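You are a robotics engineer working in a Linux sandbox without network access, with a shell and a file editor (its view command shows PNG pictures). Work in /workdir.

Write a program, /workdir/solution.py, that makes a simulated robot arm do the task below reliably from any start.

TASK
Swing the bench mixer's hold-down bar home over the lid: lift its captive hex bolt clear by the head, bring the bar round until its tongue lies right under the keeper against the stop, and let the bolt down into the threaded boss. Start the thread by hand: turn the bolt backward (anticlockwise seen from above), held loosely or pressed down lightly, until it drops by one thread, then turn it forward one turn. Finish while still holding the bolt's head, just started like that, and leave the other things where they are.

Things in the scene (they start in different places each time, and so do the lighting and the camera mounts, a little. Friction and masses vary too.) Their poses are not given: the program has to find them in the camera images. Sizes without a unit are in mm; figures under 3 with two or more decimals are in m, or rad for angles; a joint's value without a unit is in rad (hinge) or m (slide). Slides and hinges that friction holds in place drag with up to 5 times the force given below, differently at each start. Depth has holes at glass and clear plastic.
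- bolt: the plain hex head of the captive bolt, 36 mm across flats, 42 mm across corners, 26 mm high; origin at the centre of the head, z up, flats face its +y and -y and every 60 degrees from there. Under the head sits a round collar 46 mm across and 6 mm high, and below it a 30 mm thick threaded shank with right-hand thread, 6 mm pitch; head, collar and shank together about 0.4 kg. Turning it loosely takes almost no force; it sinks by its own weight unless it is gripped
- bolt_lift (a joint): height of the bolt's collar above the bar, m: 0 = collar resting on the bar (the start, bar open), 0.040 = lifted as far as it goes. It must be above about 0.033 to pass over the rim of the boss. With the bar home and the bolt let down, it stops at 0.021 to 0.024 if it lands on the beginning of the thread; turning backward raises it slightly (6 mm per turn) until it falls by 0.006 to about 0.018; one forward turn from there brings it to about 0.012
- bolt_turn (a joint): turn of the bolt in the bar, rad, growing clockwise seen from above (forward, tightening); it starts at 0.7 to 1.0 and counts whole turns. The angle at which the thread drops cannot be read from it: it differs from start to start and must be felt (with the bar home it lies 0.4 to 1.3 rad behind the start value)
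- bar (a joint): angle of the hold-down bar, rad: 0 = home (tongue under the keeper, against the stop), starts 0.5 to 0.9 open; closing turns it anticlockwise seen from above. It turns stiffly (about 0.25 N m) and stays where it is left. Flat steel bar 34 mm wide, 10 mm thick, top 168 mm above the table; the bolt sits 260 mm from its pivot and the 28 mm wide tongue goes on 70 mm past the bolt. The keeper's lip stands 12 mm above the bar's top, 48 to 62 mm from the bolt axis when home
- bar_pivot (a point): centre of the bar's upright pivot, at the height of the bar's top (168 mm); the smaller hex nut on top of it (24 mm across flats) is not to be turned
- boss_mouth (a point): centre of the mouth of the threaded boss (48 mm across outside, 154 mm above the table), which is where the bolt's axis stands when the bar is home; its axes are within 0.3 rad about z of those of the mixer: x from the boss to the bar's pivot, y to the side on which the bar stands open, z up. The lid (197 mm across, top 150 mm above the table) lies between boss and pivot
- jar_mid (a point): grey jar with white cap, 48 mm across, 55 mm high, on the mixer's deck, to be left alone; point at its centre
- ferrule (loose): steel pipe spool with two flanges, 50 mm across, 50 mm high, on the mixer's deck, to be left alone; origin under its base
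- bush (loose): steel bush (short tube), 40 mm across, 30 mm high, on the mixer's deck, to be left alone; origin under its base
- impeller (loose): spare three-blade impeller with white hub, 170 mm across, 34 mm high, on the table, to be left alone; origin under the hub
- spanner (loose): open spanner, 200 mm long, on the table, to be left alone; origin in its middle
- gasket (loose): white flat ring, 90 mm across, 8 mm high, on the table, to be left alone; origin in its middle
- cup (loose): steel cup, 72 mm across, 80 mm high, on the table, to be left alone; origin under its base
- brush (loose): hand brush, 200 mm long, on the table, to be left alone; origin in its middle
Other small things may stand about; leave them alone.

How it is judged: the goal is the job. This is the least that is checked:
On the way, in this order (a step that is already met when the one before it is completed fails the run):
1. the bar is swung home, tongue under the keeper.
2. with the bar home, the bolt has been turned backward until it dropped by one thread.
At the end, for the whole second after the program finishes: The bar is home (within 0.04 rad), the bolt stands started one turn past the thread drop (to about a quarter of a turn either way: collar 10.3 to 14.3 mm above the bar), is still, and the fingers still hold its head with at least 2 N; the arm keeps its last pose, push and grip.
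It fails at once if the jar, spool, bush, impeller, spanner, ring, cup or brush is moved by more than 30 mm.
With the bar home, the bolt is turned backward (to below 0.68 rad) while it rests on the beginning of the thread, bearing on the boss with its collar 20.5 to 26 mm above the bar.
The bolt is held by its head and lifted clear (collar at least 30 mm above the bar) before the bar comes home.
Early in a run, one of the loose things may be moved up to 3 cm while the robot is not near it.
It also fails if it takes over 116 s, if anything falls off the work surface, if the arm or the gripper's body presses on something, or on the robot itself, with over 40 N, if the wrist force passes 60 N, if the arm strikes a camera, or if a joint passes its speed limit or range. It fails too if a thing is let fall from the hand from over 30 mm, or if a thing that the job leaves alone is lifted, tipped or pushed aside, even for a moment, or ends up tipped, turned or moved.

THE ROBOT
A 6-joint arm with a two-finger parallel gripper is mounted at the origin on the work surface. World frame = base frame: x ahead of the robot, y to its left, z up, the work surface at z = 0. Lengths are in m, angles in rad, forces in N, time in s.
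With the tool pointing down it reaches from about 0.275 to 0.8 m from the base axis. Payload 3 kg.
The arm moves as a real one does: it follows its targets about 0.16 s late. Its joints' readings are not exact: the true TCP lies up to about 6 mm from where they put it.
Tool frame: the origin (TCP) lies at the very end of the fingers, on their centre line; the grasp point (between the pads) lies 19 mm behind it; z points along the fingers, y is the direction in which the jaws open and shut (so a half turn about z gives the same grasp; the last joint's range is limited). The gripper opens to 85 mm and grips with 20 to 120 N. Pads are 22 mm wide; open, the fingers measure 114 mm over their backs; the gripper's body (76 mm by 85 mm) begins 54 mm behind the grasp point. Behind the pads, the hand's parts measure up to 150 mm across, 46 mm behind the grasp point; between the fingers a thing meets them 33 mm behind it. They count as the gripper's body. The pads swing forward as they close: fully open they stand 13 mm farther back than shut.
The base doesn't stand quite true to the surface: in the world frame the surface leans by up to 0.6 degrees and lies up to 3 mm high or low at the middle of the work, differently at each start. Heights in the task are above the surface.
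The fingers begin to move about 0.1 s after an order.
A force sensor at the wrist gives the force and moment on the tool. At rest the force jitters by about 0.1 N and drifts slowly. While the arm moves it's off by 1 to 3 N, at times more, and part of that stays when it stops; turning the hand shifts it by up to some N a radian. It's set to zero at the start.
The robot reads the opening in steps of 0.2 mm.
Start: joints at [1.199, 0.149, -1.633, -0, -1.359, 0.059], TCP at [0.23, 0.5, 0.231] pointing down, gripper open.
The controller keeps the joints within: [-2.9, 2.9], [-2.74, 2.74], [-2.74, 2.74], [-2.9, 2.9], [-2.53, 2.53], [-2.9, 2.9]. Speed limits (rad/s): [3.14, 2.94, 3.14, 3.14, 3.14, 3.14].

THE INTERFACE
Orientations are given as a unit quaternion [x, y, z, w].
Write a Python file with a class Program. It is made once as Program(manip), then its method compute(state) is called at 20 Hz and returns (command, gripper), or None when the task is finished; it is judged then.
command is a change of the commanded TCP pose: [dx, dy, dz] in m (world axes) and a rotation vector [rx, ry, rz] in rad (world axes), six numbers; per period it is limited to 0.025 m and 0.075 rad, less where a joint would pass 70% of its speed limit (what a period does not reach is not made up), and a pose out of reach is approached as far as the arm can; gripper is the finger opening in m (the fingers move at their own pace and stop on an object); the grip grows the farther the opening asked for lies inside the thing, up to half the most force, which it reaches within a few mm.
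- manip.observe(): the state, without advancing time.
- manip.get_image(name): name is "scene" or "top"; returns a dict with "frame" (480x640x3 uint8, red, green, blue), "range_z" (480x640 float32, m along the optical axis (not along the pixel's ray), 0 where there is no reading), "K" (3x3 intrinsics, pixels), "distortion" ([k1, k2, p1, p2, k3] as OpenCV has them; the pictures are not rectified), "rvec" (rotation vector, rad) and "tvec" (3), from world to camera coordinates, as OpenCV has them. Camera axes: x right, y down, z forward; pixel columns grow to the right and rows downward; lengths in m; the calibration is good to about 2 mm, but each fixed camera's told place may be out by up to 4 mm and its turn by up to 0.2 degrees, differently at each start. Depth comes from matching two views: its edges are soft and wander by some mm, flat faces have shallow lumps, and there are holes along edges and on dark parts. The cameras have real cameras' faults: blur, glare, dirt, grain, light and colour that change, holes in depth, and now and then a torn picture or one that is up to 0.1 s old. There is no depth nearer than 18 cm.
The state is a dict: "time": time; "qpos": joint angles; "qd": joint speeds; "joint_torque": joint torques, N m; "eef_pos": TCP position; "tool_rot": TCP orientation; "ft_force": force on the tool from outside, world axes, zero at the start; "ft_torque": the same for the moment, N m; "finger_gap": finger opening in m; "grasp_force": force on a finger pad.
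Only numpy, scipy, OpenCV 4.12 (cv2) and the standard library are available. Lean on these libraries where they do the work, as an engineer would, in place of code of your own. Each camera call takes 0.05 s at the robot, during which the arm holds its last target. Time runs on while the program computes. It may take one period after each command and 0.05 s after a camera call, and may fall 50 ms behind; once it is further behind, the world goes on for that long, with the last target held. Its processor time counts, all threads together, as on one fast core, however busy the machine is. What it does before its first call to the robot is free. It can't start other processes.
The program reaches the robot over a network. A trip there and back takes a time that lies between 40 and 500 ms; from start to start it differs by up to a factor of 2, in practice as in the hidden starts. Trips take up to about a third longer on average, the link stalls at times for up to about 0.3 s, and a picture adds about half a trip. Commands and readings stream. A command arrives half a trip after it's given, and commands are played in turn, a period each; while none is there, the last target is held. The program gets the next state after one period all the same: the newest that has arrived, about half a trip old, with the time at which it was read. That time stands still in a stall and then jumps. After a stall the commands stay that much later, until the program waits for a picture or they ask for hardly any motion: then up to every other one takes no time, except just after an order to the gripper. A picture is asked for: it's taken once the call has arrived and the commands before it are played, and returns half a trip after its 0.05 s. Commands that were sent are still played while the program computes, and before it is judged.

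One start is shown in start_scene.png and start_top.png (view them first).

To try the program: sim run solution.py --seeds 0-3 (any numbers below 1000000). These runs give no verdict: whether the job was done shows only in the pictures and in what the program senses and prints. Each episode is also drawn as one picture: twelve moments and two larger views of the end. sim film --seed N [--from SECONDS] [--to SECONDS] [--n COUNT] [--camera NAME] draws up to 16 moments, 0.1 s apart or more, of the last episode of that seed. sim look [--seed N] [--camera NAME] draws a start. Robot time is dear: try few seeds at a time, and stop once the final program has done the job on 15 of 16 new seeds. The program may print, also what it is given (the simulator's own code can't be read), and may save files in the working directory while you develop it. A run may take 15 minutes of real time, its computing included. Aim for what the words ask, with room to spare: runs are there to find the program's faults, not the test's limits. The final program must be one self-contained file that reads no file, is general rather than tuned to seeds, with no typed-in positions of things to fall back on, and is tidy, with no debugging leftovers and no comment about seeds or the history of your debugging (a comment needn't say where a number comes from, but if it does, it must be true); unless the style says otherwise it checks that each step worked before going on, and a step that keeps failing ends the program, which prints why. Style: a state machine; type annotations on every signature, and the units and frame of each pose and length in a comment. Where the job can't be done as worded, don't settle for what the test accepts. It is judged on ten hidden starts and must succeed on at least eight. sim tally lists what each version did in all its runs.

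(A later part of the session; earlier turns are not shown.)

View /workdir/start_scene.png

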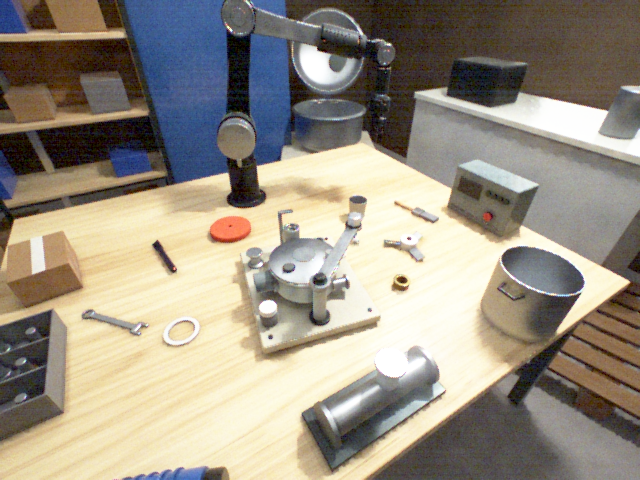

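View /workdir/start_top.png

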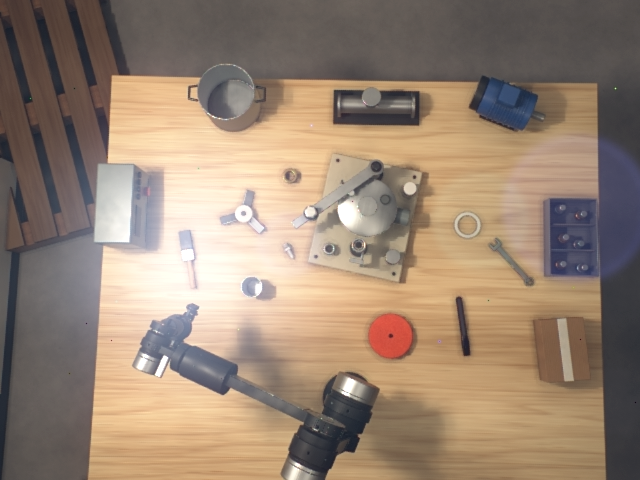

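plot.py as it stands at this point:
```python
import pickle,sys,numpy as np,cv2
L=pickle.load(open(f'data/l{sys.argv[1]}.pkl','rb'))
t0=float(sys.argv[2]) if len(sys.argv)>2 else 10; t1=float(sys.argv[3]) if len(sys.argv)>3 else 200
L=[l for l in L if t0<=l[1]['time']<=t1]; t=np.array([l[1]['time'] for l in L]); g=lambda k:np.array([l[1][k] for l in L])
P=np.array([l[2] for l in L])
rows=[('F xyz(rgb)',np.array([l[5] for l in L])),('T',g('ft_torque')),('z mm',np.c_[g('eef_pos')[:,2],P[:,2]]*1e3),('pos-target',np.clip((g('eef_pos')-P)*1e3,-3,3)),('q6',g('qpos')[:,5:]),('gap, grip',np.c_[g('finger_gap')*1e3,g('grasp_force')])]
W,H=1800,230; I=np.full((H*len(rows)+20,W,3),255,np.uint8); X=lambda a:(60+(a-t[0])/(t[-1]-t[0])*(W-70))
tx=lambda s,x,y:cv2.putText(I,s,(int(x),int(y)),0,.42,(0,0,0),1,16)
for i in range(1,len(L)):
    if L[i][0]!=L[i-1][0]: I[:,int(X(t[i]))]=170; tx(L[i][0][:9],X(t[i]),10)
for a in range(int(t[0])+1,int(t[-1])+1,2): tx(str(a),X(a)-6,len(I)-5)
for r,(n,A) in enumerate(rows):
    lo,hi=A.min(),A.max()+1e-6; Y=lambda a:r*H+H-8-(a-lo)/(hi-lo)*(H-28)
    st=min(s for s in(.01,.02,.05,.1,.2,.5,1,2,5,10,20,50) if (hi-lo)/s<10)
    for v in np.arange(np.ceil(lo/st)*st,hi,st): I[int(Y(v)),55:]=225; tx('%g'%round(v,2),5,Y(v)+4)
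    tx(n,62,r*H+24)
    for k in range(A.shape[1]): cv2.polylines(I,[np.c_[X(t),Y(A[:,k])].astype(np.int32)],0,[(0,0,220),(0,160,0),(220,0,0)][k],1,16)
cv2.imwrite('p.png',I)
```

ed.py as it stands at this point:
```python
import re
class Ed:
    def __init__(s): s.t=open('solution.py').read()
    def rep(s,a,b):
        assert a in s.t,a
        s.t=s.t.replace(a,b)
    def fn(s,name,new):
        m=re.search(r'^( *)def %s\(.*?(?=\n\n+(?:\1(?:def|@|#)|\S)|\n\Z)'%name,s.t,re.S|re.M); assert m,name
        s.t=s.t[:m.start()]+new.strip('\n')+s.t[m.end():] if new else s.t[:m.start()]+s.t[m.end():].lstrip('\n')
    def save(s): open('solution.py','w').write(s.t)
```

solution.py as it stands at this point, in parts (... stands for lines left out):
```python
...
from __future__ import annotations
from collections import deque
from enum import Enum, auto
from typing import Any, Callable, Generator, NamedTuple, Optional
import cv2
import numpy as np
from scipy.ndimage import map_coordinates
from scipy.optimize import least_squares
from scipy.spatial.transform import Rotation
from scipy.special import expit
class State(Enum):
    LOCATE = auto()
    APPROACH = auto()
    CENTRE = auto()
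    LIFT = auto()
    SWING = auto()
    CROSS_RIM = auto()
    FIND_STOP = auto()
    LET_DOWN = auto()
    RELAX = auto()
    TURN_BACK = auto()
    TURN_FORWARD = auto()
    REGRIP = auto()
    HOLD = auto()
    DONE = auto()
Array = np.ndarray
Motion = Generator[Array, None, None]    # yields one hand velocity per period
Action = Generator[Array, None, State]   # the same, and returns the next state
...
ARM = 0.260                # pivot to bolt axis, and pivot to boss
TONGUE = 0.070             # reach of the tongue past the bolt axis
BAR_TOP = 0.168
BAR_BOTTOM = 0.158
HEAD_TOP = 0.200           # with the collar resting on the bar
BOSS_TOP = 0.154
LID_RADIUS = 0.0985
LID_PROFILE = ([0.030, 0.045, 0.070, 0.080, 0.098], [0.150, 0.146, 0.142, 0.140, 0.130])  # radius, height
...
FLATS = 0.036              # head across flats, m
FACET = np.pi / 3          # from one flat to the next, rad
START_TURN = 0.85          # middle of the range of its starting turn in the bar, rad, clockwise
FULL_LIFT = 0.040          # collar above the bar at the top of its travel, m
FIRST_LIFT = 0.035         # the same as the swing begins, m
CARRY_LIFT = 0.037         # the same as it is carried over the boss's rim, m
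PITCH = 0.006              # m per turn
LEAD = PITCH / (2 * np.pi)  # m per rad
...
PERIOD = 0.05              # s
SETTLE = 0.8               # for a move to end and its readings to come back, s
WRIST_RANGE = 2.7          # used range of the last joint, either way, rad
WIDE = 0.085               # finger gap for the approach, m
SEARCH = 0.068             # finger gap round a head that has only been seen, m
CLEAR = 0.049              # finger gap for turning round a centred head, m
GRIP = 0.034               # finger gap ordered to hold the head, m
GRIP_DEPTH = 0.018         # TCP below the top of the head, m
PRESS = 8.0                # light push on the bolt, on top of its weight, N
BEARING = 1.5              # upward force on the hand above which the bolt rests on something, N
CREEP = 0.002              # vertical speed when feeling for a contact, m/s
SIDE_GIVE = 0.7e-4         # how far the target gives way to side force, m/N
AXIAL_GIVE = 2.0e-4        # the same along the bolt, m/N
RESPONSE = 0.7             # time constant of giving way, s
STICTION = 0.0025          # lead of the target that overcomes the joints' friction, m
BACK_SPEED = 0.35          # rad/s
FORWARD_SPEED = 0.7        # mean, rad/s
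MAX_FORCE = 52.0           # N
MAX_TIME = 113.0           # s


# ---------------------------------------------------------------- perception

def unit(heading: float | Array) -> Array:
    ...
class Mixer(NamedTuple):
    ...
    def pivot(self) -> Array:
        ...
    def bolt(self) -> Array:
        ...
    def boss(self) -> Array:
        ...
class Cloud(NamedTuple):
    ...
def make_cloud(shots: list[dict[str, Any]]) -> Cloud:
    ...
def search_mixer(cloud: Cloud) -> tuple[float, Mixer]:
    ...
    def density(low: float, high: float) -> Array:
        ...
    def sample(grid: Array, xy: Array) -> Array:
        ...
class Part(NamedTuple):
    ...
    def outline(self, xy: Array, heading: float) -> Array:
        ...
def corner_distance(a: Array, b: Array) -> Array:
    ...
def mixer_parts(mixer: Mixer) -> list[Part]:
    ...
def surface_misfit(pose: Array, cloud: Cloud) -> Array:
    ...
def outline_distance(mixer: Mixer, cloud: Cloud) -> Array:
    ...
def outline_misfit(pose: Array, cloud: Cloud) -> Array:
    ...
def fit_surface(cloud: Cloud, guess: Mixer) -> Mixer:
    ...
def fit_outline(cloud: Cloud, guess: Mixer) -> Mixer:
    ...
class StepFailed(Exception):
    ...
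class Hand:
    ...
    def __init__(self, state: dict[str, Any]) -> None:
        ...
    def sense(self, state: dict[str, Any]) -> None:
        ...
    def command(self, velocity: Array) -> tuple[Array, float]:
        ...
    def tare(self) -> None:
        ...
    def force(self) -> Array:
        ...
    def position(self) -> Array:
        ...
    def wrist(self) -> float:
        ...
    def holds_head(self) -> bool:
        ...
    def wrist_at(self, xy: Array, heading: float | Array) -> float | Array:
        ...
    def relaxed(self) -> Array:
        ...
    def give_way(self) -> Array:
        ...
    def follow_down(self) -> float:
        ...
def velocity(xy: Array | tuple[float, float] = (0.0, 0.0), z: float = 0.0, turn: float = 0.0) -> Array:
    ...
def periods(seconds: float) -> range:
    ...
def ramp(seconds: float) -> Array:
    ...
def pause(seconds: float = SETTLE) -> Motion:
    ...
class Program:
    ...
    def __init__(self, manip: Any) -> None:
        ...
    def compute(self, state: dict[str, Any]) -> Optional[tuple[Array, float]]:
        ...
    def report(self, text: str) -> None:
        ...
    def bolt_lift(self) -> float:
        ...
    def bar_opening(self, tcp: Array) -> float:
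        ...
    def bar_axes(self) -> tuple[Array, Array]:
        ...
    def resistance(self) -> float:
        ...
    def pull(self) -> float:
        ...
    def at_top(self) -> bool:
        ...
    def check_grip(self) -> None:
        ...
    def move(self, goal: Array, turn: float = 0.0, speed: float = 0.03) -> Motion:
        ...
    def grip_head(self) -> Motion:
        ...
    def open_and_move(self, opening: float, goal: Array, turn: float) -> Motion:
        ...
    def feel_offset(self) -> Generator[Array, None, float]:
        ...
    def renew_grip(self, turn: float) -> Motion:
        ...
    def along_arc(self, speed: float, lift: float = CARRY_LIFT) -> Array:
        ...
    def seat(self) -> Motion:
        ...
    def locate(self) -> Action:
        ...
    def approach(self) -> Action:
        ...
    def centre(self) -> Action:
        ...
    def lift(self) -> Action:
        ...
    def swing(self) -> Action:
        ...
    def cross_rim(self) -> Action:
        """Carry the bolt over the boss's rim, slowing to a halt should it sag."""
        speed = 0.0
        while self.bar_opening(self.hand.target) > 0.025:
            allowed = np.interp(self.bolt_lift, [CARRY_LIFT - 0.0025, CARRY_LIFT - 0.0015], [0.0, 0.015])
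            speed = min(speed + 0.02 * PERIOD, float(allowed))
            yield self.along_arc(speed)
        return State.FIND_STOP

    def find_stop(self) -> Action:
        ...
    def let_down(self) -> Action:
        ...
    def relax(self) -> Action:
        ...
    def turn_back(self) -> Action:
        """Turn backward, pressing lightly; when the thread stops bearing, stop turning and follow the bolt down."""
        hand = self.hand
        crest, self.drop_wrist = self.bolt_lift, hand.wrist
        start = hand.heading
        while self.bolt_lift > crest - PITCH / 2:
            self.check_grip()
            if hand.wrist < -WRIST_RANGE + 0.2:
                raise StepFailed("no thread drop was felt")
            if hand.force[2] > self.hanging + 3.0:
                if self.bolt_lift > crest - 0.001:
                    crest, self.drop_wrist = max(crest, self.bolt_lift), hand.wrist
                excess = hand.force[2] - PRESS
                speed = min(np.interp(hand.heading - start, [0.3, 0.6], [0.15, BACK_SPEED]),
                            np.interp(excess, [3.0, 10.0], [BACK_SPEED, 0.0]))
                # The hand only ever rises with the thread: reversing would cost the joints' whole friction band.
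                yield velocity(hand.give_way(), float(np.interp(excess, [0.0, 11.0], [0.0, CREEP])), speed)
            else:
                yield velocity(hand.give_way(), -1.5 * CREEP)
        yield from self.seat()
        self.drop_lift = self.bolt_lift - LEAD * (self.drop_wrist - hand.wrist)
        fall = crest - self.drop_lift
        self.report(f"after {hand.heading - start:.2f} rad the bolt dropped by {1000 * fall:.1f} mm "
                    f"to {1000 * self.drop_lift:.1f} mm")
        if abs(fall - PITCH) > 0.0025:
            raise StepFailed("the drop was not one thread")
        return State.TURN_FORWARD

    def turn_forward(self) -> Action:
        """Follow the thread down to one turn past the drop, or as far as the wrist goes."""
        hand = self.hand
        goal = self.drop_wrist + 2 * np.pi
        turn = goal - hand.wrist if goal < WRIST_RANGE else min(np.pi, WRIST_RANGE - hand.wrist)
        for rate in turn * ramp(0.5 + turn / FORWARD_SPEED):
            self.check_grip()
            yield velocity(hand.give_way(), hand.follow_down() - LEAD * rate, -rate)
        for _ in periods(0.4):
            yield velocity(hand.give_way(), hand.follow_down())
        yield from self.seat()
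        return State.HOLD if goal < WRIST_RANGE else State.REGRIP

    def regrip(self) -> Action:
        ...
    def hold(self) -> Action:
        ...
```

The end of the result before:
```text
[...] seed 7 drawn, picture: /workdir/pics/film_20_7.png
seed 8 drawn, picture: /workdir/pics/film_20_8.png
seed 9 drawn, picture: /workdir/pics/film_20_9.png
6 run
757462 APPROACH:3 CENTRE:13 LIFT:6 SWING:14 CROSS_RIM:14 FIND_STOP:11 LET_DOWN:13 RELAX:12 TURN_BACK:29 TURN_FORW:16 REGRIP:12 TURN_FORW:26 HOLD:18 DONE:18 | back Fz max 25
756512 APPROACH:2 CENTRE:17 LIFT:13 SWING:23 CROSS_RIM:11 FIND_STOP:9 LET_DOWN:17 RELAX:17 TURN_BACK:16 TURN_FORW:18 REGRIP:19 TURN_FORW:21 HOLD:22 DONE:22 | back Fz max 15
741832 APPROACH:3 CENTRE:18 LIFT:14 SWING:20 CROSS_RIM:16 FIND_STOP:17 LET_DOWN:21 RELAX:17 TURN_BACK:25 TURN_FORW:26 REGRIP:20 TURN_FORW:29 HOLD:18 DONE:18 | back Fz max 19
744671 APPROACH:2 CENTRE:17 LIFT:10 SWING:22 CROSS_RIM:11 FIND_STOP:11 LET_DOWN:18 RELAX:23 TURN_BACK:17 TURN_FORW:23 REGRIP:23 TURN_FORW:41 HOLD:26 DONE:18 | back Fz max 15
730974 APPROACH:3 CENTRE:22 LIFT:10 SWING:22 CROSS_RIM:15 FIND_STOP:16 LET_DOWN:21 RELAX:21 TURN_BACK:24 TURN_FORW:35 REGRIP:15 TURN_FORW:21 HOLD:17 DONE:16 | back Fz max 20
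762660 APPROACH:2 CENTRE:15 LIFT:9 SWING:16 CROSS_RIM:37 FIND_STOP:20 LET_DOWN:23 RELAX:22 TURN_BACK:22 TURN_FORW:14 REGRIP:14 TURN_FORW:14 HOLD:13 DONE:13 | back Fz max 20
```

```bash
cd /workdir; python3 plot.py 757462 36; cp p.png pj.png; python3 plot.py 744671 50
```

View /workdir/pj.png

View /workdir/p.png

View /workdir/pics/film_20_4.png

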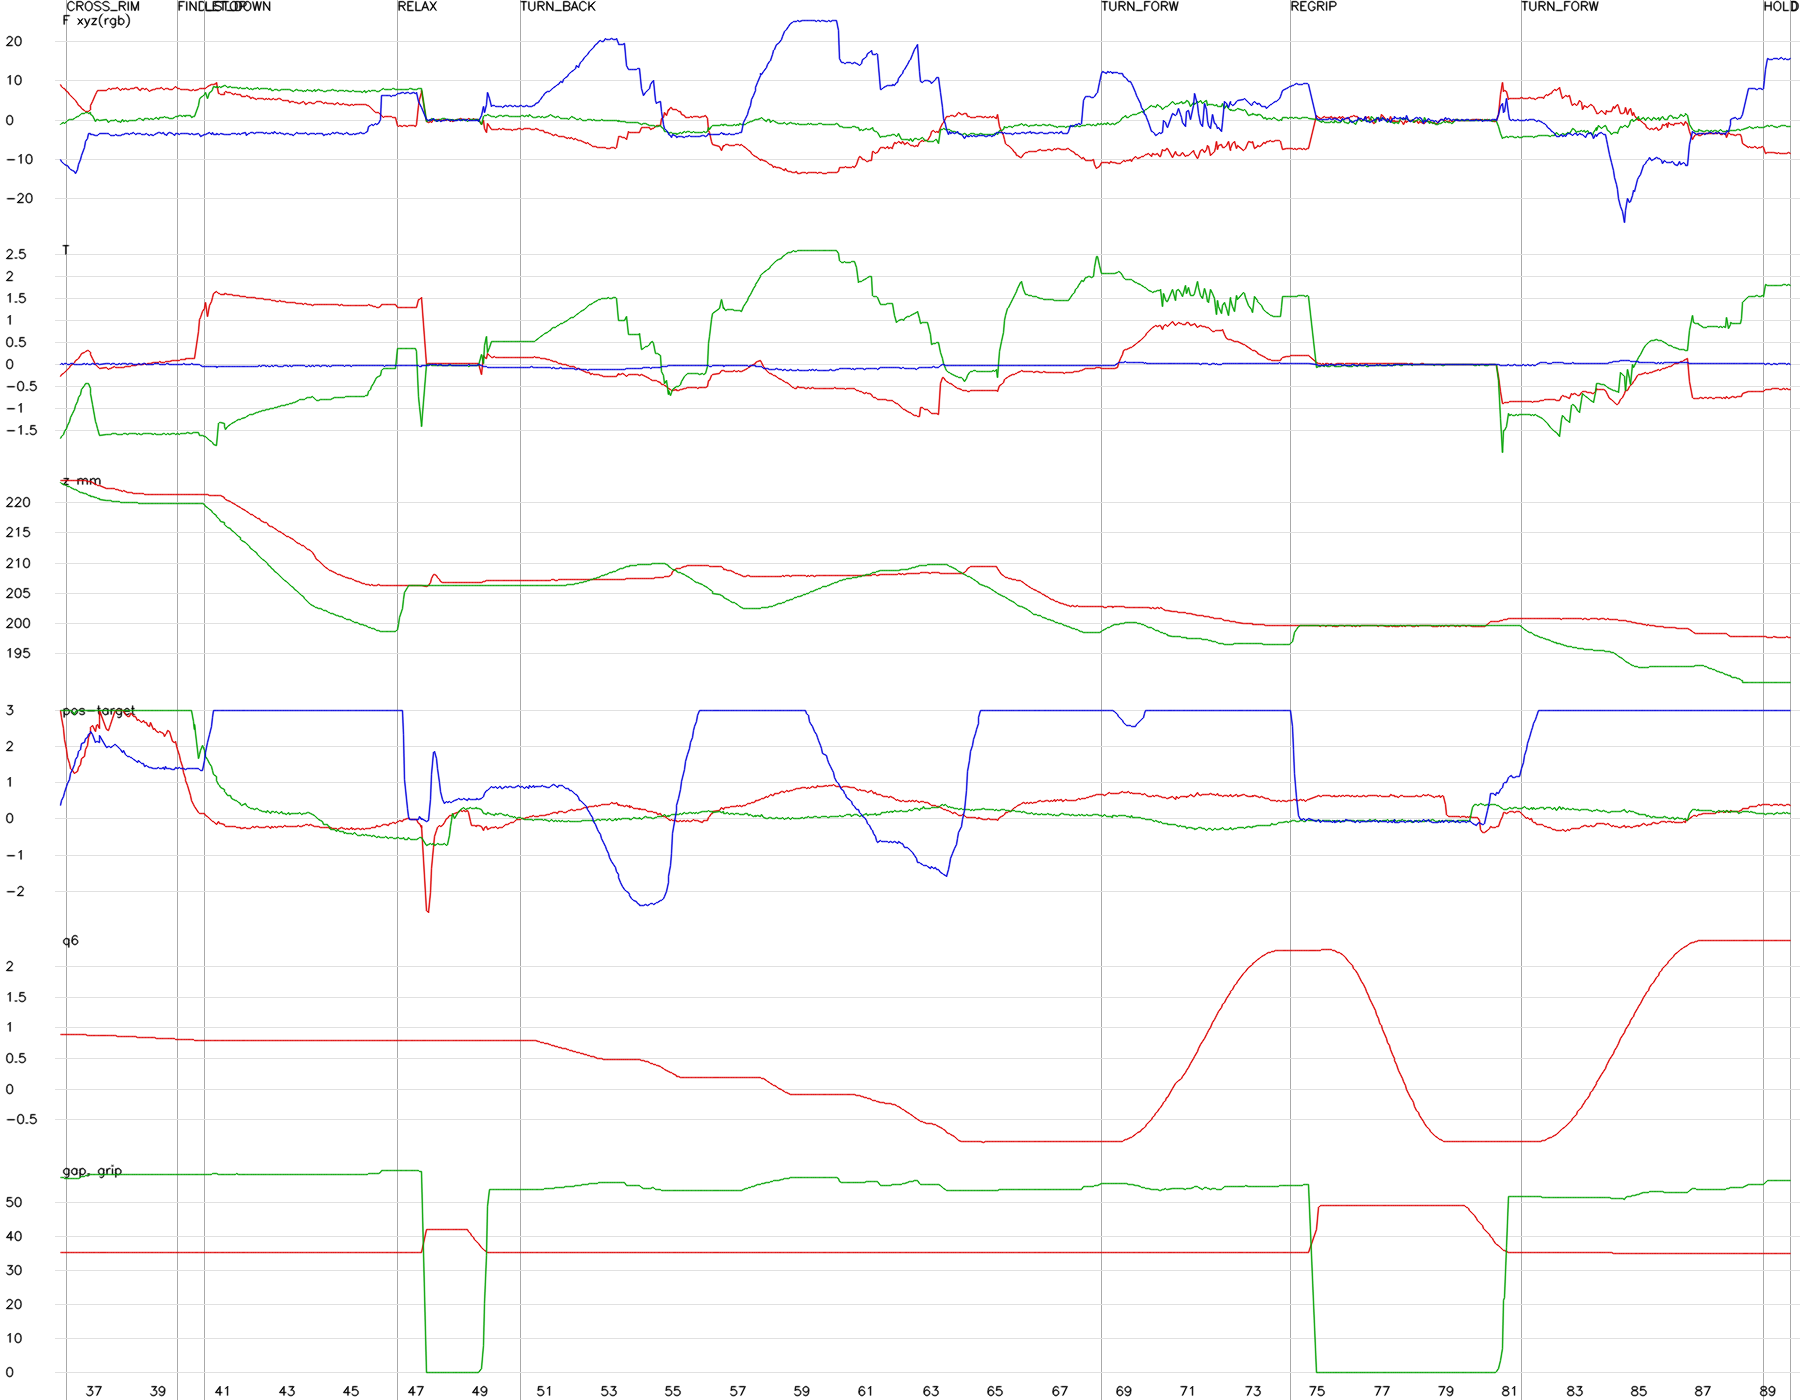

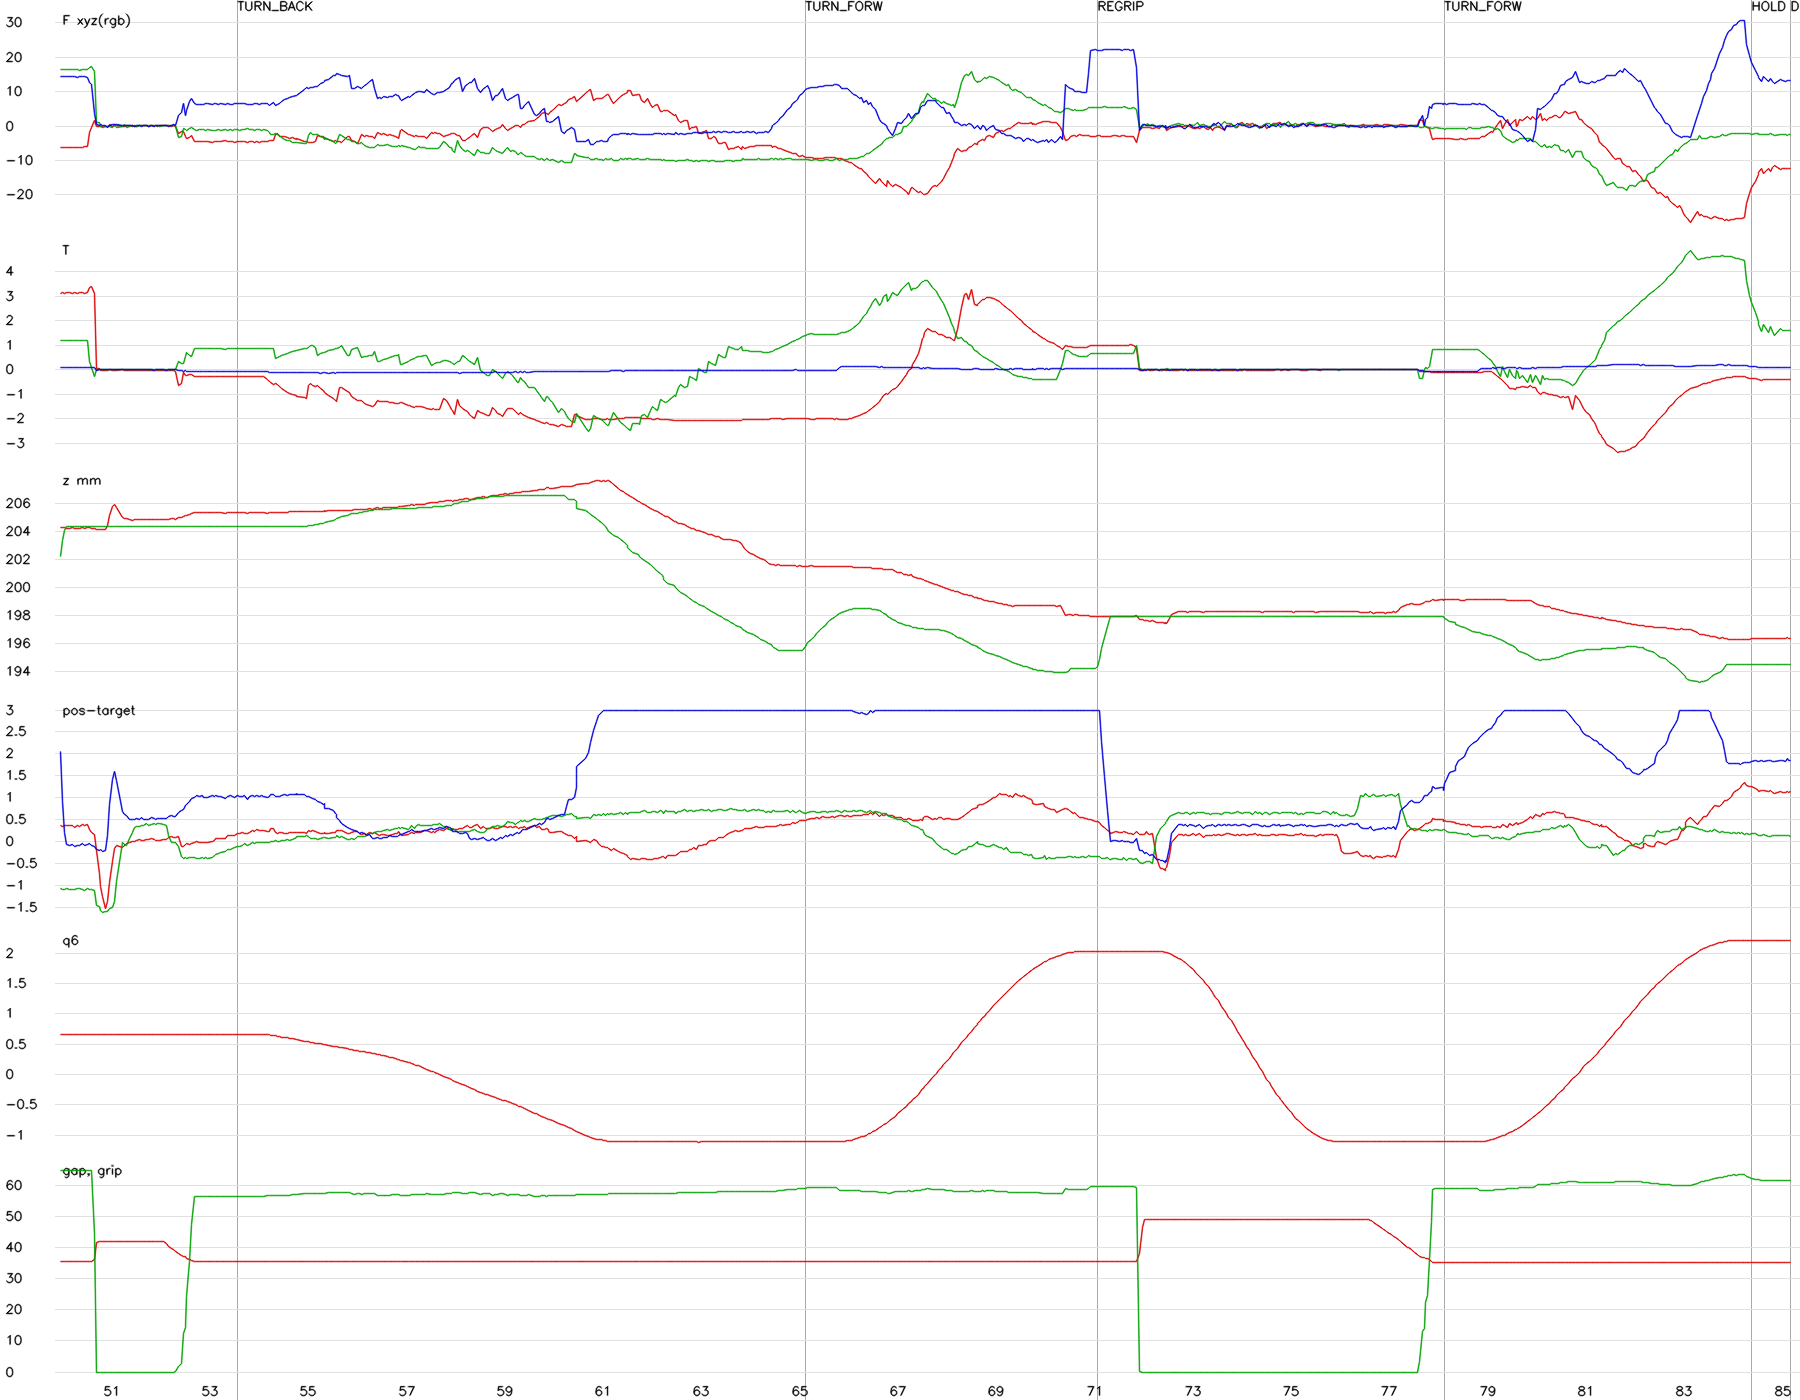

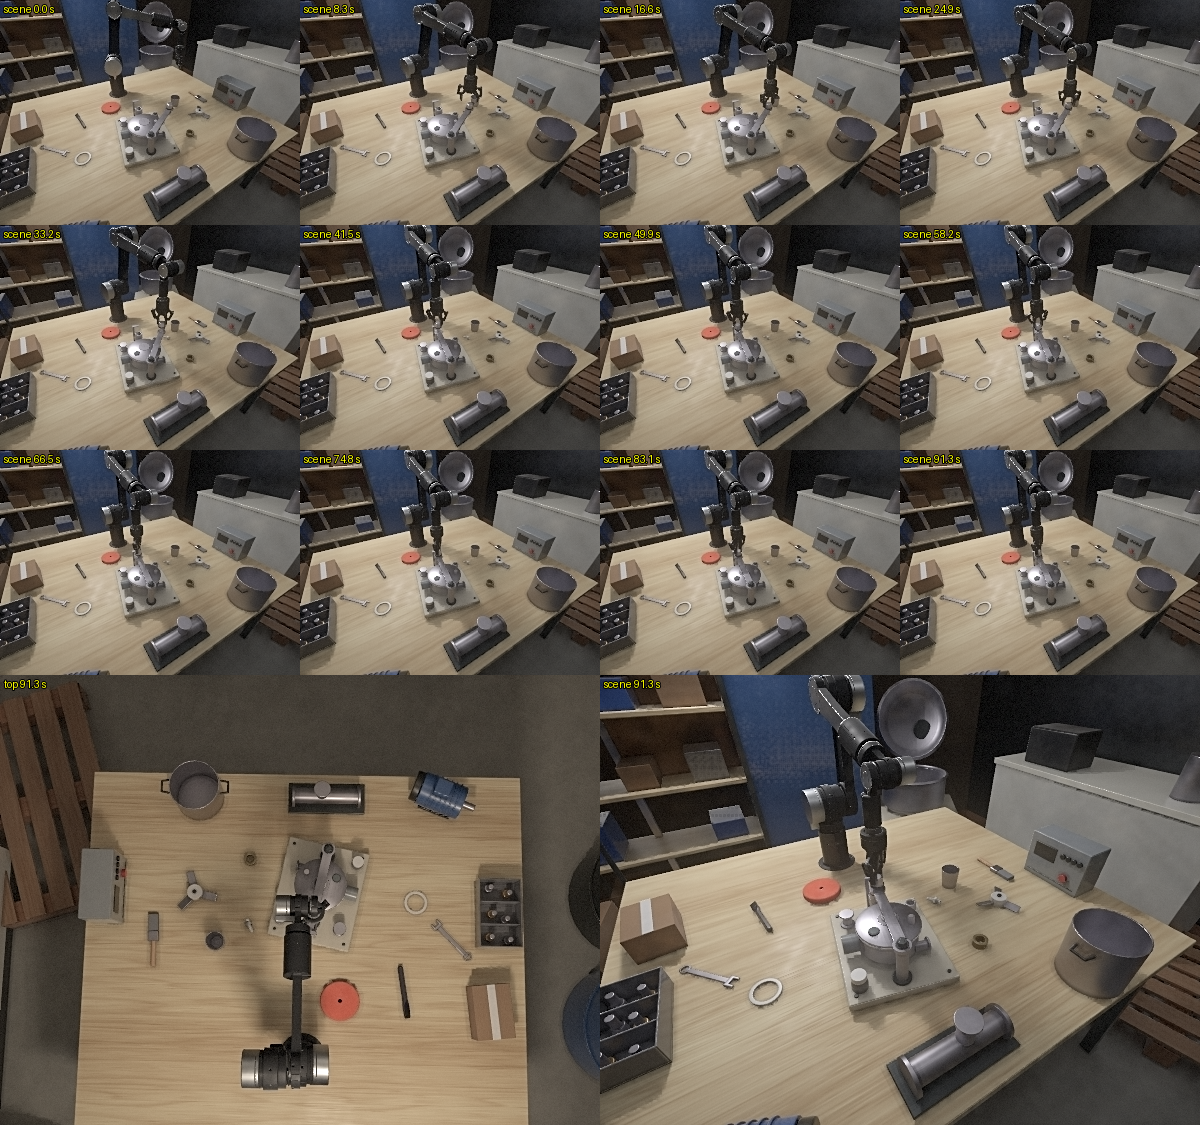

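```bash
cd /workdir; python3 - <<'E'
from ed import *
e=Ed()
e.rep("AXIAL_GIVE = 2.0e-4","AXIAL_GIVE = 1.3e-4")
e.rep('''        for _ in periods(0.4):
            yield velocity(hand.give_way(), hand.follow_down())
''','''        for _ in periods(0.5):
            yield velocity(hand.give_way())
''')
e.rep("[0.0, 11.0], [0.0, CREEP]","[0.0, 11.0], [0.0, 0.0014]")
e.rep("self.hand.target) > 0.025","self.hand.target) > 0.04")
e.rep("FORWARD_SPEED = 0.7 ","FORWARD_SPEED = 0.65")
e.save()
E
sed -n '1,75p;225,$p' solution.py; awk 'length>120' solution.py
```

```text
"""Swing the mixer's hold-down bar home and start its captive bolt by hand.

Units are m, rad, N and s.  Positions and forces are in the world (robot base)
frame, and headings are anticlockwise from world +x, unless a comment says otherwise.
"""
from __future__ import annotations

from collections import deque
from enum import Enum, auto
from typing import Any, Callable, Generator, NamedTuple, Optional

import cv2
import numpy as np
from scipy.ndimage import map_coordinates
from scipy.optimize import least_squares
from scipy.spatial.transform import Rotation
from scipy.special import expit


class State(Enum):
    LOCATE = auto()
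    APPROACH = auto()
    CENTRE = auto()
    LIFT = auto()
    SWING = auto()
    CROSS_RIM = auto()
    FIND_STOP = auto()
    LET_DOWN = auto()
    RELAX = auto()
    TURN_BACK = auto()
    TURN_FORWARD = auto()
    REGRIP = auto()
    HOLD = auto()
    DONE = auto()


Array = np.ndarray
Motion = Generator[Array, None, None]    # yields one hand velocity per period
Action = Generator[Array, None, State]   # the same, and returns the next state

# The mixer: lengths in m, heights in m above the table.
ARM = 0.260                # pivot to bolt axis, and pivot to boss
TONGUE = 0.070             # reach of the tongue past the bolt axis
BAR_TOP = 0.168
BAR_BOTTOM = 0.158
HEAD_TOP = 0.200           # with the collar resting on the bar
BOSS_TOP = 0.154
LID_RADIUS = 0.0985
LID_PROFILE = ([0.030, 0.045, 0.070, 0.080, 0.098], [0.150, 0.146, 0.142, 0.140, 0.130])  # radius, height

# The bolt.
FLATS = 0.036              # head across flats, m
FACET = np.pi / 3          # from one flat to the next, rad
START_TURN = 0.85          # middle of the range of its starting turn in the bar, rad, clockwise
FULL_LIFT = 0.040          # collar above the bar at the top of its travel, m
FIRST_LIFT = 0.035         # the same as the swing begins, m
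CARRY_LIFT = 0.037         # the same as it is carried over the boss's rim, m
PITCH = 0.006              # m per turn
LEAD = PITCH / (2 * np.pi)  # m per rad

# The robot and its handling.
PERIOD = 0.05              # s
SETTLE = 0.8               # for a move to end and its readings to come back, s
WRIST_RANGE = 2.7          # used range of the last joint, either way, rad
WIDE = 0.085               # finger gap for the approach, m
SEARCH = 0.068             # finger gap round a head that has only been seen, m
CLEAR = 0.049              # finger gap for turning round a centred head, m
GRIP = 0.034               # finger gap ordered to hold the head, m
GRIP_DEPTH = 0.018         # TCP below the top of the head, m
PRESS = 8.0                # light push on the bolt, on top of its weight, N
BEARING = 1.5              # upward force on the hand above which the bolt rests on something, N
CREEP = 0.002              # vertical speed when feeling for a contact, m/s
SIDE_GIVE = 0.7e-4         # how far the target gives way to side force, m/N
AXIAL_GIVE = 1.3e-4        # the same along the bolt, m/N
RESPONSE = 0.7             # time constant of giving way, s

def outline_misfit(pose: Array, cloud: Cloud) -> Array:
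    """Modelled less seen silhouette (0 to 1) at each point: suits the view from above."""
    modelled = expit(-outline_distance(Mixer(*pose, 0.0), cloud) / 0.002)
    return modelled - np.clip((cloud.points[:, 2] - 0.05) / 0.08, 0.0, 1.0)


def fit_surface(cloud: Cloud, guess: Mixer) -> Mixer:
    points = cloud.points[(cloud.points[:, 2] > 0.125) & (cloud.points[:, 2] < 0.22)]
    points = points[surface_misfit(np.array(guess), Cloud(cloud.eye, points)) < 0.02]
    return Mixer(*least_squares(surface_misfit, guess, args=(Cloud(cloud.eye, points),), loss="soft_l1",
                                f_scale=0.002, x_scale=[1, 1, 5, 5, 1], max_nfev=25).x)


def fit_outline(cloud: Cloud, guess: Mixer) -> Mixer:
    points = cloud.points[np.linalg.norm(cloud.points[:, :2] - guess.pivot, axis=1) < 0.4]
    points = points[np.abs(outline_distance(guess, Cloud(cloud.eye, points))) < 0.02]
    return Mixer(*least_squares(outline_misfit, guess[:4], args=(Cloud(cloud.eye, points),), loss="soft_l1",
                                f_scale=0.3, x_scale=[1, 1, 5, 5], max_nfev=25).x, 0.0)


# ---------------------------------------------------------------- the hand

class StepFailed(Exception):
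    """A step's check did not hold; the text says why."""


class Hand:
    """The downward-pointing gripper: what it has been told, and what it senses."""

    def __init__(self, state: dict[str, Any]) -> None:
        jaw_axis = Rotation.from_quat(state["tool_rot"]).apply([0.0, 1.0, 0.0])
        self.target = np.array(state["eef_pos"])                 # commanded TCP, m, world
        self.heading = float(np.arctan2(jaw_axis[1], jaw_axis[0]))  # commanded heading of the jaw axis, rad
        self.opening = WIDE                                      # commanded finger gap, m
        self.state = state
        self.readings: deque[Array] = deque([state["ft_force"]], maxlen=3)
        self.bias = np.zeros(3)                                  # reading of the empty hand, N, world

    def sense(self, state: dict[str, Any]) -> None:
        self.state = state
        self.readings.append(state["ft_force"])

    def command(self, velocity: Array) -> tuple[Array, float]:
        """One period's order for a velocity [vx, vy, vz (m/s), turn about z (rad/s)], world."""
        step = velocity * PERIOD
        self.target = self.target + step[:3]
        self.heading += step[3]
        return np.array([*step[:3], 0.0, 0.0, step[3]]), self.opening

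    def tare(self) -> None:
        self.bias = np.mean(self.readings, axis=0)

    @property
    def force(self) -> Array:
        """Outside force on the hand, N, world."""
        return np.mean(self.readings, axis=0) - self.bias

    @property
    def position(self) -> Array:
        """Measured TCP, m, world."""
        return self.state["eef_pos"]

    @property
    def wrist(self) -> float:
        """Measured angle of the last joint, rad; it grows as the hand turns clockwise."""
        return float(self.state["qpos"][5])

    @property
    def holds_head(self) -> bool:
        return abs(self.state["finger_gap"] - FLATS) < 0.0015 and self.state["grasp_force"] > 8.0

    def wrist_at(self, xy: Array, heading: float | Array) -> float | Array:
        """Last joint's angle (rad) after a move from rest to xy (m, world) and this jaw heading."""
        base_turn = np.arctan2(xy[1], xy[0]) - np.arctan2(self.target[1], self.target[0])
        return self.wrist + base_turn - (heading - self.heading)

    @property
    def relaxed(self) -> Array:
        """TCP position (m, world) at which the held bolt would put no side force on the hand."""
        return self.position + SIDE_GIVE * self.force * [1.0, 1.0, 0.0]

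    def give_way(self) -> Array:
        """Horizontal velocity (m/s, world) that draws the target to the relaxed position.

        The joints stick in contact, so the target is tied to the measured position:
        integrating the force would wind it away and make the arm jump when it comes free.
        """
        return (self.relaxed - self.target)[:2] / RESPONSE

    def follow_down(self) -> float:
        """Vertical velocity (m/s) that keeps the hand going with a bolt that screws itself in."""
        offset = AXIAL_GIVE * (self.force[2] - PRESS) - STICTION
        return float(self.position[2] + offset - self.target[2]) / RESPONSE


def velocity(xy: Array | tuple[float, float] = (0.0, 0.0), z: float = 0.0, turn: float = 0.0) -> Array:
    """Hand velocity: m/s along the world axes, and rad/s anticlockwise seen from above."""
    return np.array([xy[0], xy[1], z, turn])


def periods(seconds: float) -> range:
    return range(int(np.ceil(seconds / PERIOD)))


def ramp(seconds: float) -> Array:
    """Rates (1/s), one per period, that take a quantity smoothly from 0 to 1."""
    return np.diff(-0.5 * np.cos(np.linspace(0.0, np.pi, len(periods(seconds)) + 1))) / PERIOD


def pause(seconds: float = SETTLE) -> Motion:
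    for _ in periods(seconds):
        yield velocity()


# ---------------------------------------------------------------- the task

class Program:
    """State machine.  Each state yields hand velocities and returns the next state."""

    def __init__(self, manip: Any) -> None:
        self.manip = manip
        self.hand = Hand(manip.observe())
        self.actions: dict[State, Callable[[], Action]] = {
            State.LOCATE: self.locate, State.APPROACH: self.approach, State.CENTRE: self.centre,
            State.LIFT: self.lift, State.SWING: self.swing, State.CROSS_RIM: self.cross_rim,
            State.FIND_STOP: self.find_stop, State.LET_DOWN: self.let_down, State.RELAX: self.relax,
            State.TURN_BACK: self.turn_back, State.TURN_FORWARD: self.turn_forward,
            State.REGRIP: self.regrip, State.HOLD: self.hold}
        self.state = State.LOCATE
        self.action = self.locate()
        self.mixer: Mixer
        self.arc_centre = np.zeros(2)  # centre of the TCP's path as the bar swings, m, world
        self.rest_z = 0.0              # TCP height at which the held bolt's collar is on the bar, m, world
        self.hanging = 0.0             # upward force on the hand with the bolt hanging in it, N
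        self.drop_wrist = 0.0          # last joint's angle at the thread drop, for the present grip, rad
        self.drop_lift = 0.0           # collar above the bar just after the drop, m

    def compute(self, state: dict[str, Any]) -> Optional[tuple[Array, float]]:
        self.hand.sense(state)
        while self.state is not State.DONE:
            try:
                if np.linalg.norm(self.hand.force) > MAX_FORCE:
                    raise StepFailed(f"the wrist force passed {MAX_FORCE:.0f} N")
                if state["time"] > MAX_TIME:
                    raise StepFailed("time ran out")
                return self.hand.command(next(self.action))
            except StopIteration as finished:
                self.state = finished.value
                if self.state is not State.DONE:
                    self.action = self.actions[self.state]()
            except StepFailed as failure:
                self.report(f"FAILED: {failure}")
                self.state = State.DONE
        return None

    def report(self, text: str) -> None:
        print(f"{self.hand.state['time']:5.1f} s {self.state.name}: {text}")

    @property
    def bolt_lift(self) -> float:
        """Height of the held bolt's collar above the bar, m."""
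        return float(self.hand.position[2] - self.rest_z)

    def bar_opening(self, tcp: Array) -> float:
        """Angle (rad) from the bar to its home as the cameras saw it, for a TCP (m, world) holding the bolt."""
        x, y = tcp[:2] - self.arc_centre
        return float((self.mixer.home - np.arctan2(y, x) + np.pi) % (2 * np.pi) - np.pi)

    def bar_axes(self) -> tuple[Array, Array]:
        """Unit vectors (world x, y) out along the bar and in its closing direction."""
        heading = self.mixer.home - self.bar_opening(self.hand.target)
        return unit(heading), unit(heading + np.pi / 2)

    def resistance(self) -> float:
        """Force against closing the bar, N."""
        return float(-self.hand.force[:2] @ self.bar_axes()[1])

    def pull(self) -> float:
        """Downward force on the hand beyond the bolt's weight, N."""
        return self.hanging - float(self.hand.force[2])

    def at_top(self) -> bool:
        """Whether the bolt is pulled against the top of its travel."""
        return self.pull() > 5.0 and self.bolt_lift > FULL_LIFT - 0.004

    def check_grip(self) -> None:
        if not self.hand.holds_head:
            raise StepFailed("the fingers lost the bolt's head")

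    # Motions that the states share.

    def move(self, goal: Array, turn: float = 0.0, speed: float = 0.03) -> Motion:
        """Move the TCP to `goal` (m, world) at a mean speed in m/s, turning anticlockwise by `turn` rad."""
        change = np.append(goal - self.hand.target, turn)
        for rate in ramp(0.3 + max(np.linalg.norm(change[:3]) / speed, abs(turn) / 0.95)):
            yield change * rate

    def grip_head(self) -> Motion:
        """Close slowly on two flats; after a grip on the collar try higher up, after one on the corners, turned."""
        hand = self.hand
        for tries_left in (2, 1, 0):
            hand.tare()
            while hand.opening > GRIP:
                hand.opening = max(GRIP, hand.opening - 0.012 * PERIOD)
                yield velocity()
            yield from pause()
            if not hand.holds_head:
                yield from pause()
            if hand.holds_head:
                return
            gap = hand.state["finger_gap"]
            if gap < FLATS or not tries_left:
                raise StepFailed(f"no grip on the head's flats (gap {1000 * gap:.1f} mm)")
            rise, turn = (0.005, 0.0) if gap > 0.043 else (0.0, -FACET / 3)
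            yield from self.open_and_move(gap + 0.008, hand.target + [0.0, 0.0, rise], turn)

    def open_and_move(self, opening: float, goal: Array, turn: float) -> Motion:
        """Open to `opening` m, then go to `goal` (m, world), turning anticlockwise by `turn` rad round the head."""
        self.hand.opening = opening
        yield from pause(0.3)
        yield from self.move(goal, turn)
        yield from pause()

    def feel_offset(self) -> Generator[Array, None, float]:
        """Close until one finger touches a flat; returns how far (m) the head lies along the jaw axis."""
        hand = self.hand
        hand.tare()
        for _ in periods(10.0):
            push = float((hand.state["ft_force"] - hand.bias)[:2] @ unit(hand.heading))
            if abs(push) > 1.5 or hand.holds_head:
                return float(np.sign(push)) * max(hand.state["finger_gap"] - FLATS, 0.0) / 2
            speed = float(np.interp(hand.opening, [CLEAR, SEARCH], [0.004, 0.007]))
            hand.opening = max(GRIP, hand.opening - speed * PERIOD)
            yield velocity()
        raise StepFailed("the fingers do not find the head")

    def renew_grip(self, turn: float) -> Motion:
        """Let go of the bolt as it rests on the thread, turn back by `turn` rad, and grip it again."""
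        hand = self.hand
        lift = self.bolt_lift
        yield from self.move(hand.relaxed, speed=0.1)
        yield from self.open_and_move(CLEAR if turn else FLATS + 0.006, hand.target, turn)
        yield from self.grip_head()
        self.rest_z = float(hand.position[2]) - lift

    def along_arc(self, speed: float, lift: float = CARRY_LIFT) -> Array:
        """Velocity that closes the bar at `speed` m/s at the bolt, its collar carried `lift` m above the bar."""
        hand = self.hand
        self.check_grip()
        if self.resistance() > 25.0:
            raise StepFailed("the bar is blocked before it is home")
        outward, closing = self.bar_axes()
        relaxed, ordered = (np.linalg.norm(tcp[:2] - self.arc_centre) for tcp in (hand.relaxed, hand.target))
        spread = (relaxed - ordered) / RESPONSE - speed ** 2 * PERIOD / (2 * ARM)
        if self.at_top():
            self.rest_z = float(hand.position[2]) - FULL_LIFT
        sag = lift - self.bolt_lift
        rise = min((sag - np.clip(sag, -0.0007, 0.0007)) / (1.5 * RESPONSE), CREEP)
        rise -= SIDE_GIVE * max(self.pull() - 5.0, 0.0) / (1.5 * RESPONSE)
        return velocity(speed * closing + spread * outward, rise)

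    def seat(self) -> Motion:
        """Lower the bolt until it steadily bears on the thread."""
        hand = self.hand
        steady = 0.0
        for _ in periods(10.0):
            self.check_grip()
            steady = steady + PERIOD if hand.force[2] > BEARING else 0.0
            if steady > 0.5:
                return
            yield velocity(hand.give_way(), 0.0 if steady else -CREEP)
        raise StepFailed("the bolt does not come to rest on the thread")

    # The states.

    def locate(self) -> Action:
        """Find the mixer with each camera, and accept the mean if they agree."""
        for _ in range(3):
            top, scene = (make_cloud([self.manip.get_image(name) for _ in range(3)]) for name in ("top", "scene"))
            score, guess = search_mixer(top)
            if score > 0.65:
                above = fit_outline(top, guess)
                aslant = fit_surface(scene, above)
                apart = max(np.linalg.norm(above.bolt - aslant.bolt), np.linalg.norm(above.boss - aslant.boss))
                if apart < 0.028:
                    self.mixer = Mixer(*np.mean([above, aslant], axis=0))
                    self.report(f"bar {self.mixer.home - self.mixer.bar:.2f} rad open, "
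                                f"the cameras agree within {1000 * apart:.0f} mm")
                    return State.APPROACH
            yield from pause()
        raise StepFailed("the cameras do not find the mixer, or disagree about it")

    def approach(self) -> Action:
        """Lower the open fingers round the head, facing the flats that lie most nearly along the bar."""
        hand, mixer = self.hand, self.mixer
        headings = mixer.bar - START_TURN + np.pi / 2 + FACET + np.pi * np.arange(-4, 4)
        heading = headings[np.argmin(np.abs(hand.wrist_at(mixer.bolt, headings) - 0.5))]
        height = HEAD_TOP + 0.04
        yield from self.move(np.append(hand.target[:2], max(hand.target[2], height + 0.02)), speed=0.1)
        yield from self.move(np.append(mixer.bolt, height), heading - hand.heading, speed=0.2)
        yield from self.move(np.append(mixer.bolt, HEAD_TOP + 0.006), speed=0.05)
        yield from pause()
        if np.linalg.norm(hand.position - hand.target) > 0.005:
            raise StepFailed("the hand did not arrive over the bolt")
        hand.tare()
        while hand.target[2] > mixer.level + HEAD_TOP - GRIP_DEPTH:
            if hand.force[2] > 6.0:
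                yield from self.move(np.append(mixer.bolt, height), speed=0.1)
                raise StepFailed("a finger came down on something")
            yield velocity(z=-0.012)
        hand.opening = SEARCH
        yield from pause()
        return State.CENTRE

    def centre(self) -> Action:
        """Put the hand on the bolt's axis, and take a grip that leaves the wrist room to turn back.

        The first grip pushes the bar until the head is midway between the fingers;
        a touch on the next pair of flats then tells how far it lies along the pads.
        """
        hand = self.hand
        along_pads = unit(hand.heading + np.pi / 2)
        yield from self.grip_head()
        yield from self.open_and_move(SEARCH, hand.target, FACET)
        offset = (yield from self.feel_offset()) / np.sin(FACET)
        axis = np.append(hand.position[:2] + offset * along_pads, hand.target[2])
        turns = FACET * np.arange(-3, 2)
        turn = turns[np.argmin(np.abs(hand.wrist_at(self.mixer.boss, hand.heading + turns) - 0.9))]
        yield from self.open_and_move(CLEAR + 2 * abs(offset), axis, turn)
        hand.opening = CLEAR
        yield from self.grip_head()
        self.arc_centre = hand.relaxed[:2] - ARM * unit(self.mixer.bar)
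        self.rest_z = float(hand.position[2])
        self.report(f"head gripped {1000 * offset:+.1f} mm from where it was seen")
        return State.LIFT

    def lift(self) -> Action:
        """Lift the bolt by its head, and note its weight."""
        yield from self.move(np.append(self.hand.relaxed[:2], self.rest_z + FIRST_LIFT), speed=0.02)
        yield from pause()
        self.check_grip()
        if self.bolt_lift < 0.025:
            raise StepFailed("the bolt does not come up")
        self.hanging = float(self.hand.force[2])
        self.report(f"the hand carries {-self.hanging:.1f} N")
        return State.SWING

    def swing(self) -> Action:
        """Swing until the bolt is near the boss, and there feel for the top of its travel, as the table may lean.

        The hand keeps its heading, so the bolt turns forward in the bar, away from the thread drop.
        """
        speeds = ARM * (self.bar_opening(self.hand.target) - 0.21) * ramp(5.5)
        plain = len(periods(2.0))
        for speed in speeds[:plain]:
            yield self.along_arc(speed, FIRST_LIFT)
        felt = False
        for speed in np.append(speeds[plain:], np.zeros(len(periods(8.0)))):
            felt = felt or self.at_top()
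            if felt and speed == 0.0:
                return State.CROSS_RIM
            yield self.along_arc(speed, CARRY_LIFT if felt else FULL_LIFT + 0.006)
        raise StepFailed("the top of the bolt's travel cannot be felt")

    def cross_rim(self) -> Action:
        """Carry the bolt over the boss's rim, slowing to a halt should it sag."""
        speed = 0.0
        while self.bar_opening(self.hand.target) > 0.04:
            allowed = np.interp(self.bolt_lift, [CARRY_LIFT - 0.0025, CARRY_LIFT - 0.0015], [0.0, 0.015])
            speed = min(speed + 0.02 * PERIOD, float(allowed))
            yield self.along_arc(speed)
        return State.FIND_STOP

    def find_stop(self) -> Action:
        """Creep on until the tongue meets the stop."""
        drag = self.resistance()
        while self.resistance() < max(drag, 1.0) + 5.0:
            if self.bar_opening(self.hand.position) < -0.07:
                raise StepFailed("the stop cannot be felt")
            yield self.along_arc(0.0025)
        miss = self.bar_opening(self.hand.position)
        self.report(f"stop felt {miss:+.3f} rad from where home was seen, drag {drag:.1f} N")
        if miss > 0.06:
            raise StepFailed("the bar is blocked before it is home")
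        return State.LET_DOWN

    def let_down(self) -> Action:
        """Lower the bolt into the boss, leaning on the stop, and onto the beginning of the thread."""
        hand = self.hand
        lean = 0.001 * self.bar_axes()[1]  # m/s, world
        while self.bolt_lift > 0.028 and hand.force[2] < BEARING:
            yield velocity(hand.give_way() + lean, -0.005)
        yield from self.seat()
        self.report(f"bolt rests at {1000 * self.bolt_lift:.1f} mm")
        if not 0.019 < self.bolt_lift < 0.026:
            raise StepFailed("the bolt did not land on the beginning of the thread")
        return State.RELAX

    def relax(self) -> Action:
        """Slacken the grip once, to shed the side force that the stop has left in the arm."""
        yield from self.renew_grip(0.0)
        yield from self.seat()
        return State.TURN_BACK

    def turn_back(self) -> Action:
        """Turn backward, pressing lightly; when the thread stops bearing, stop turning and follow the bolt down."""
        hand = self.hand
        crest, self.drop_wrist = self.bolt_lift, hand.wrist
        start = hand.heading
        while self.bolt_lift > crest - PITCH / 2:
            self.check_grip()
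            if hand.wrist < -WRIST_RANGE + 0.2:
                raise StepFailed("no thread drop was felt")
            if hand.force[2] > self.hanging + 3.0:
                if self.bolt_lift > crest - 0.001:
                    crest, self.drop_wrist = max(crest, self.bolt_lift), hand.wrist
                excess = hand.force[2] - PRESS
                speed = min(np.interp(hand.heading - start, [0.3, 0.6], [0.15, BACK_SPEED]),
                            np.interp(excess, [3.0, 10.0], [BACK_SPEED, 0.0]))
                # The hand only ever rises with the thread: reversing would cost the joints' whole friction band.
                yield velocity(hand.give_way(), float(np.interp(excess, [0.0, 11.0], [0.0, 0.0014])), speed)
            else:
                yield velocity(hand.give_way(), -1.5 * CREEP)
        yield from self.seat()
        self.drop_lift = self.bolt_lift - LEAD * (self.drop_wrist - hand.wrist)
        fall = crest - self.drop_lift
        self.report(f"after {hand.heading - start:.2f} rad the bolt dropped by {1000 * fall:.1f} mm "
                    f"to {1000 * self.drop_lift:.1f} mm")
        if abs(fall - PITCH) > 0.0025:
            raise StepFailed("the drop was not one thread")
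        return State.TURN_FORWARD

    def turn_forward(self) -> Action:
        """Follow the thread down to one turn past the drop, or as far as the wrist goes."""
        hand = self.hand
        goal = self.drop_wrist + 2 * np.pi
        turn = goal - hand.wrist if goal < WRIST_RANGE else min(np.pi, WRIST_RANGE - hand.wrist)
        for rate in turn * ramp(0.5 + turn / FORWARD_SPEED):
            self.check_grip()
            yield velocity(hand.give_way(), hand.follow_down() - LEAD * rate, -rate)
        for _ in periods(0.5):
            yield velocity(hand.give_way())
        yield from self.seat()
        return State.HOLD if goal < WRIST_RANGE else State.REGRIP

    def regrip(self) -> Action:
        """The wrist has less than one turn: leave the bolt in the thread and go back by whole flats."""
        turn = FACET * np.ceil((self.drop_wrist + 2 * np.pi - WRIST_RANGE) / FACET)
        yield from self.renew_grip(turn)
        self.drop_wrist -= turn
        return State.TURN_FORWARD

    def hold(self) -> Action:
        """Come to rest, and check that the turn drew the held bolt in by one pitch."""
        yield from pause()
        self.check_grip()
        advance = self.drop_lift - self.bolt_lift
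        turns = (self.hand.wrist - self.drop_wrist) / (2 * np.pi)
        self.report(f"{turns:.2f} turn past the drop, drawn in by {1000 * advance:.1f} mm "
                    f"to {1000 * self.bolt_lift:.1f} mm, grip {self.hand.state['grasp_force']:.0f} N")
        if abs(advance - PITCH) > 0.002:
            raise StepFailed("the bolt did not follow the thread")
        return State.DONE
```

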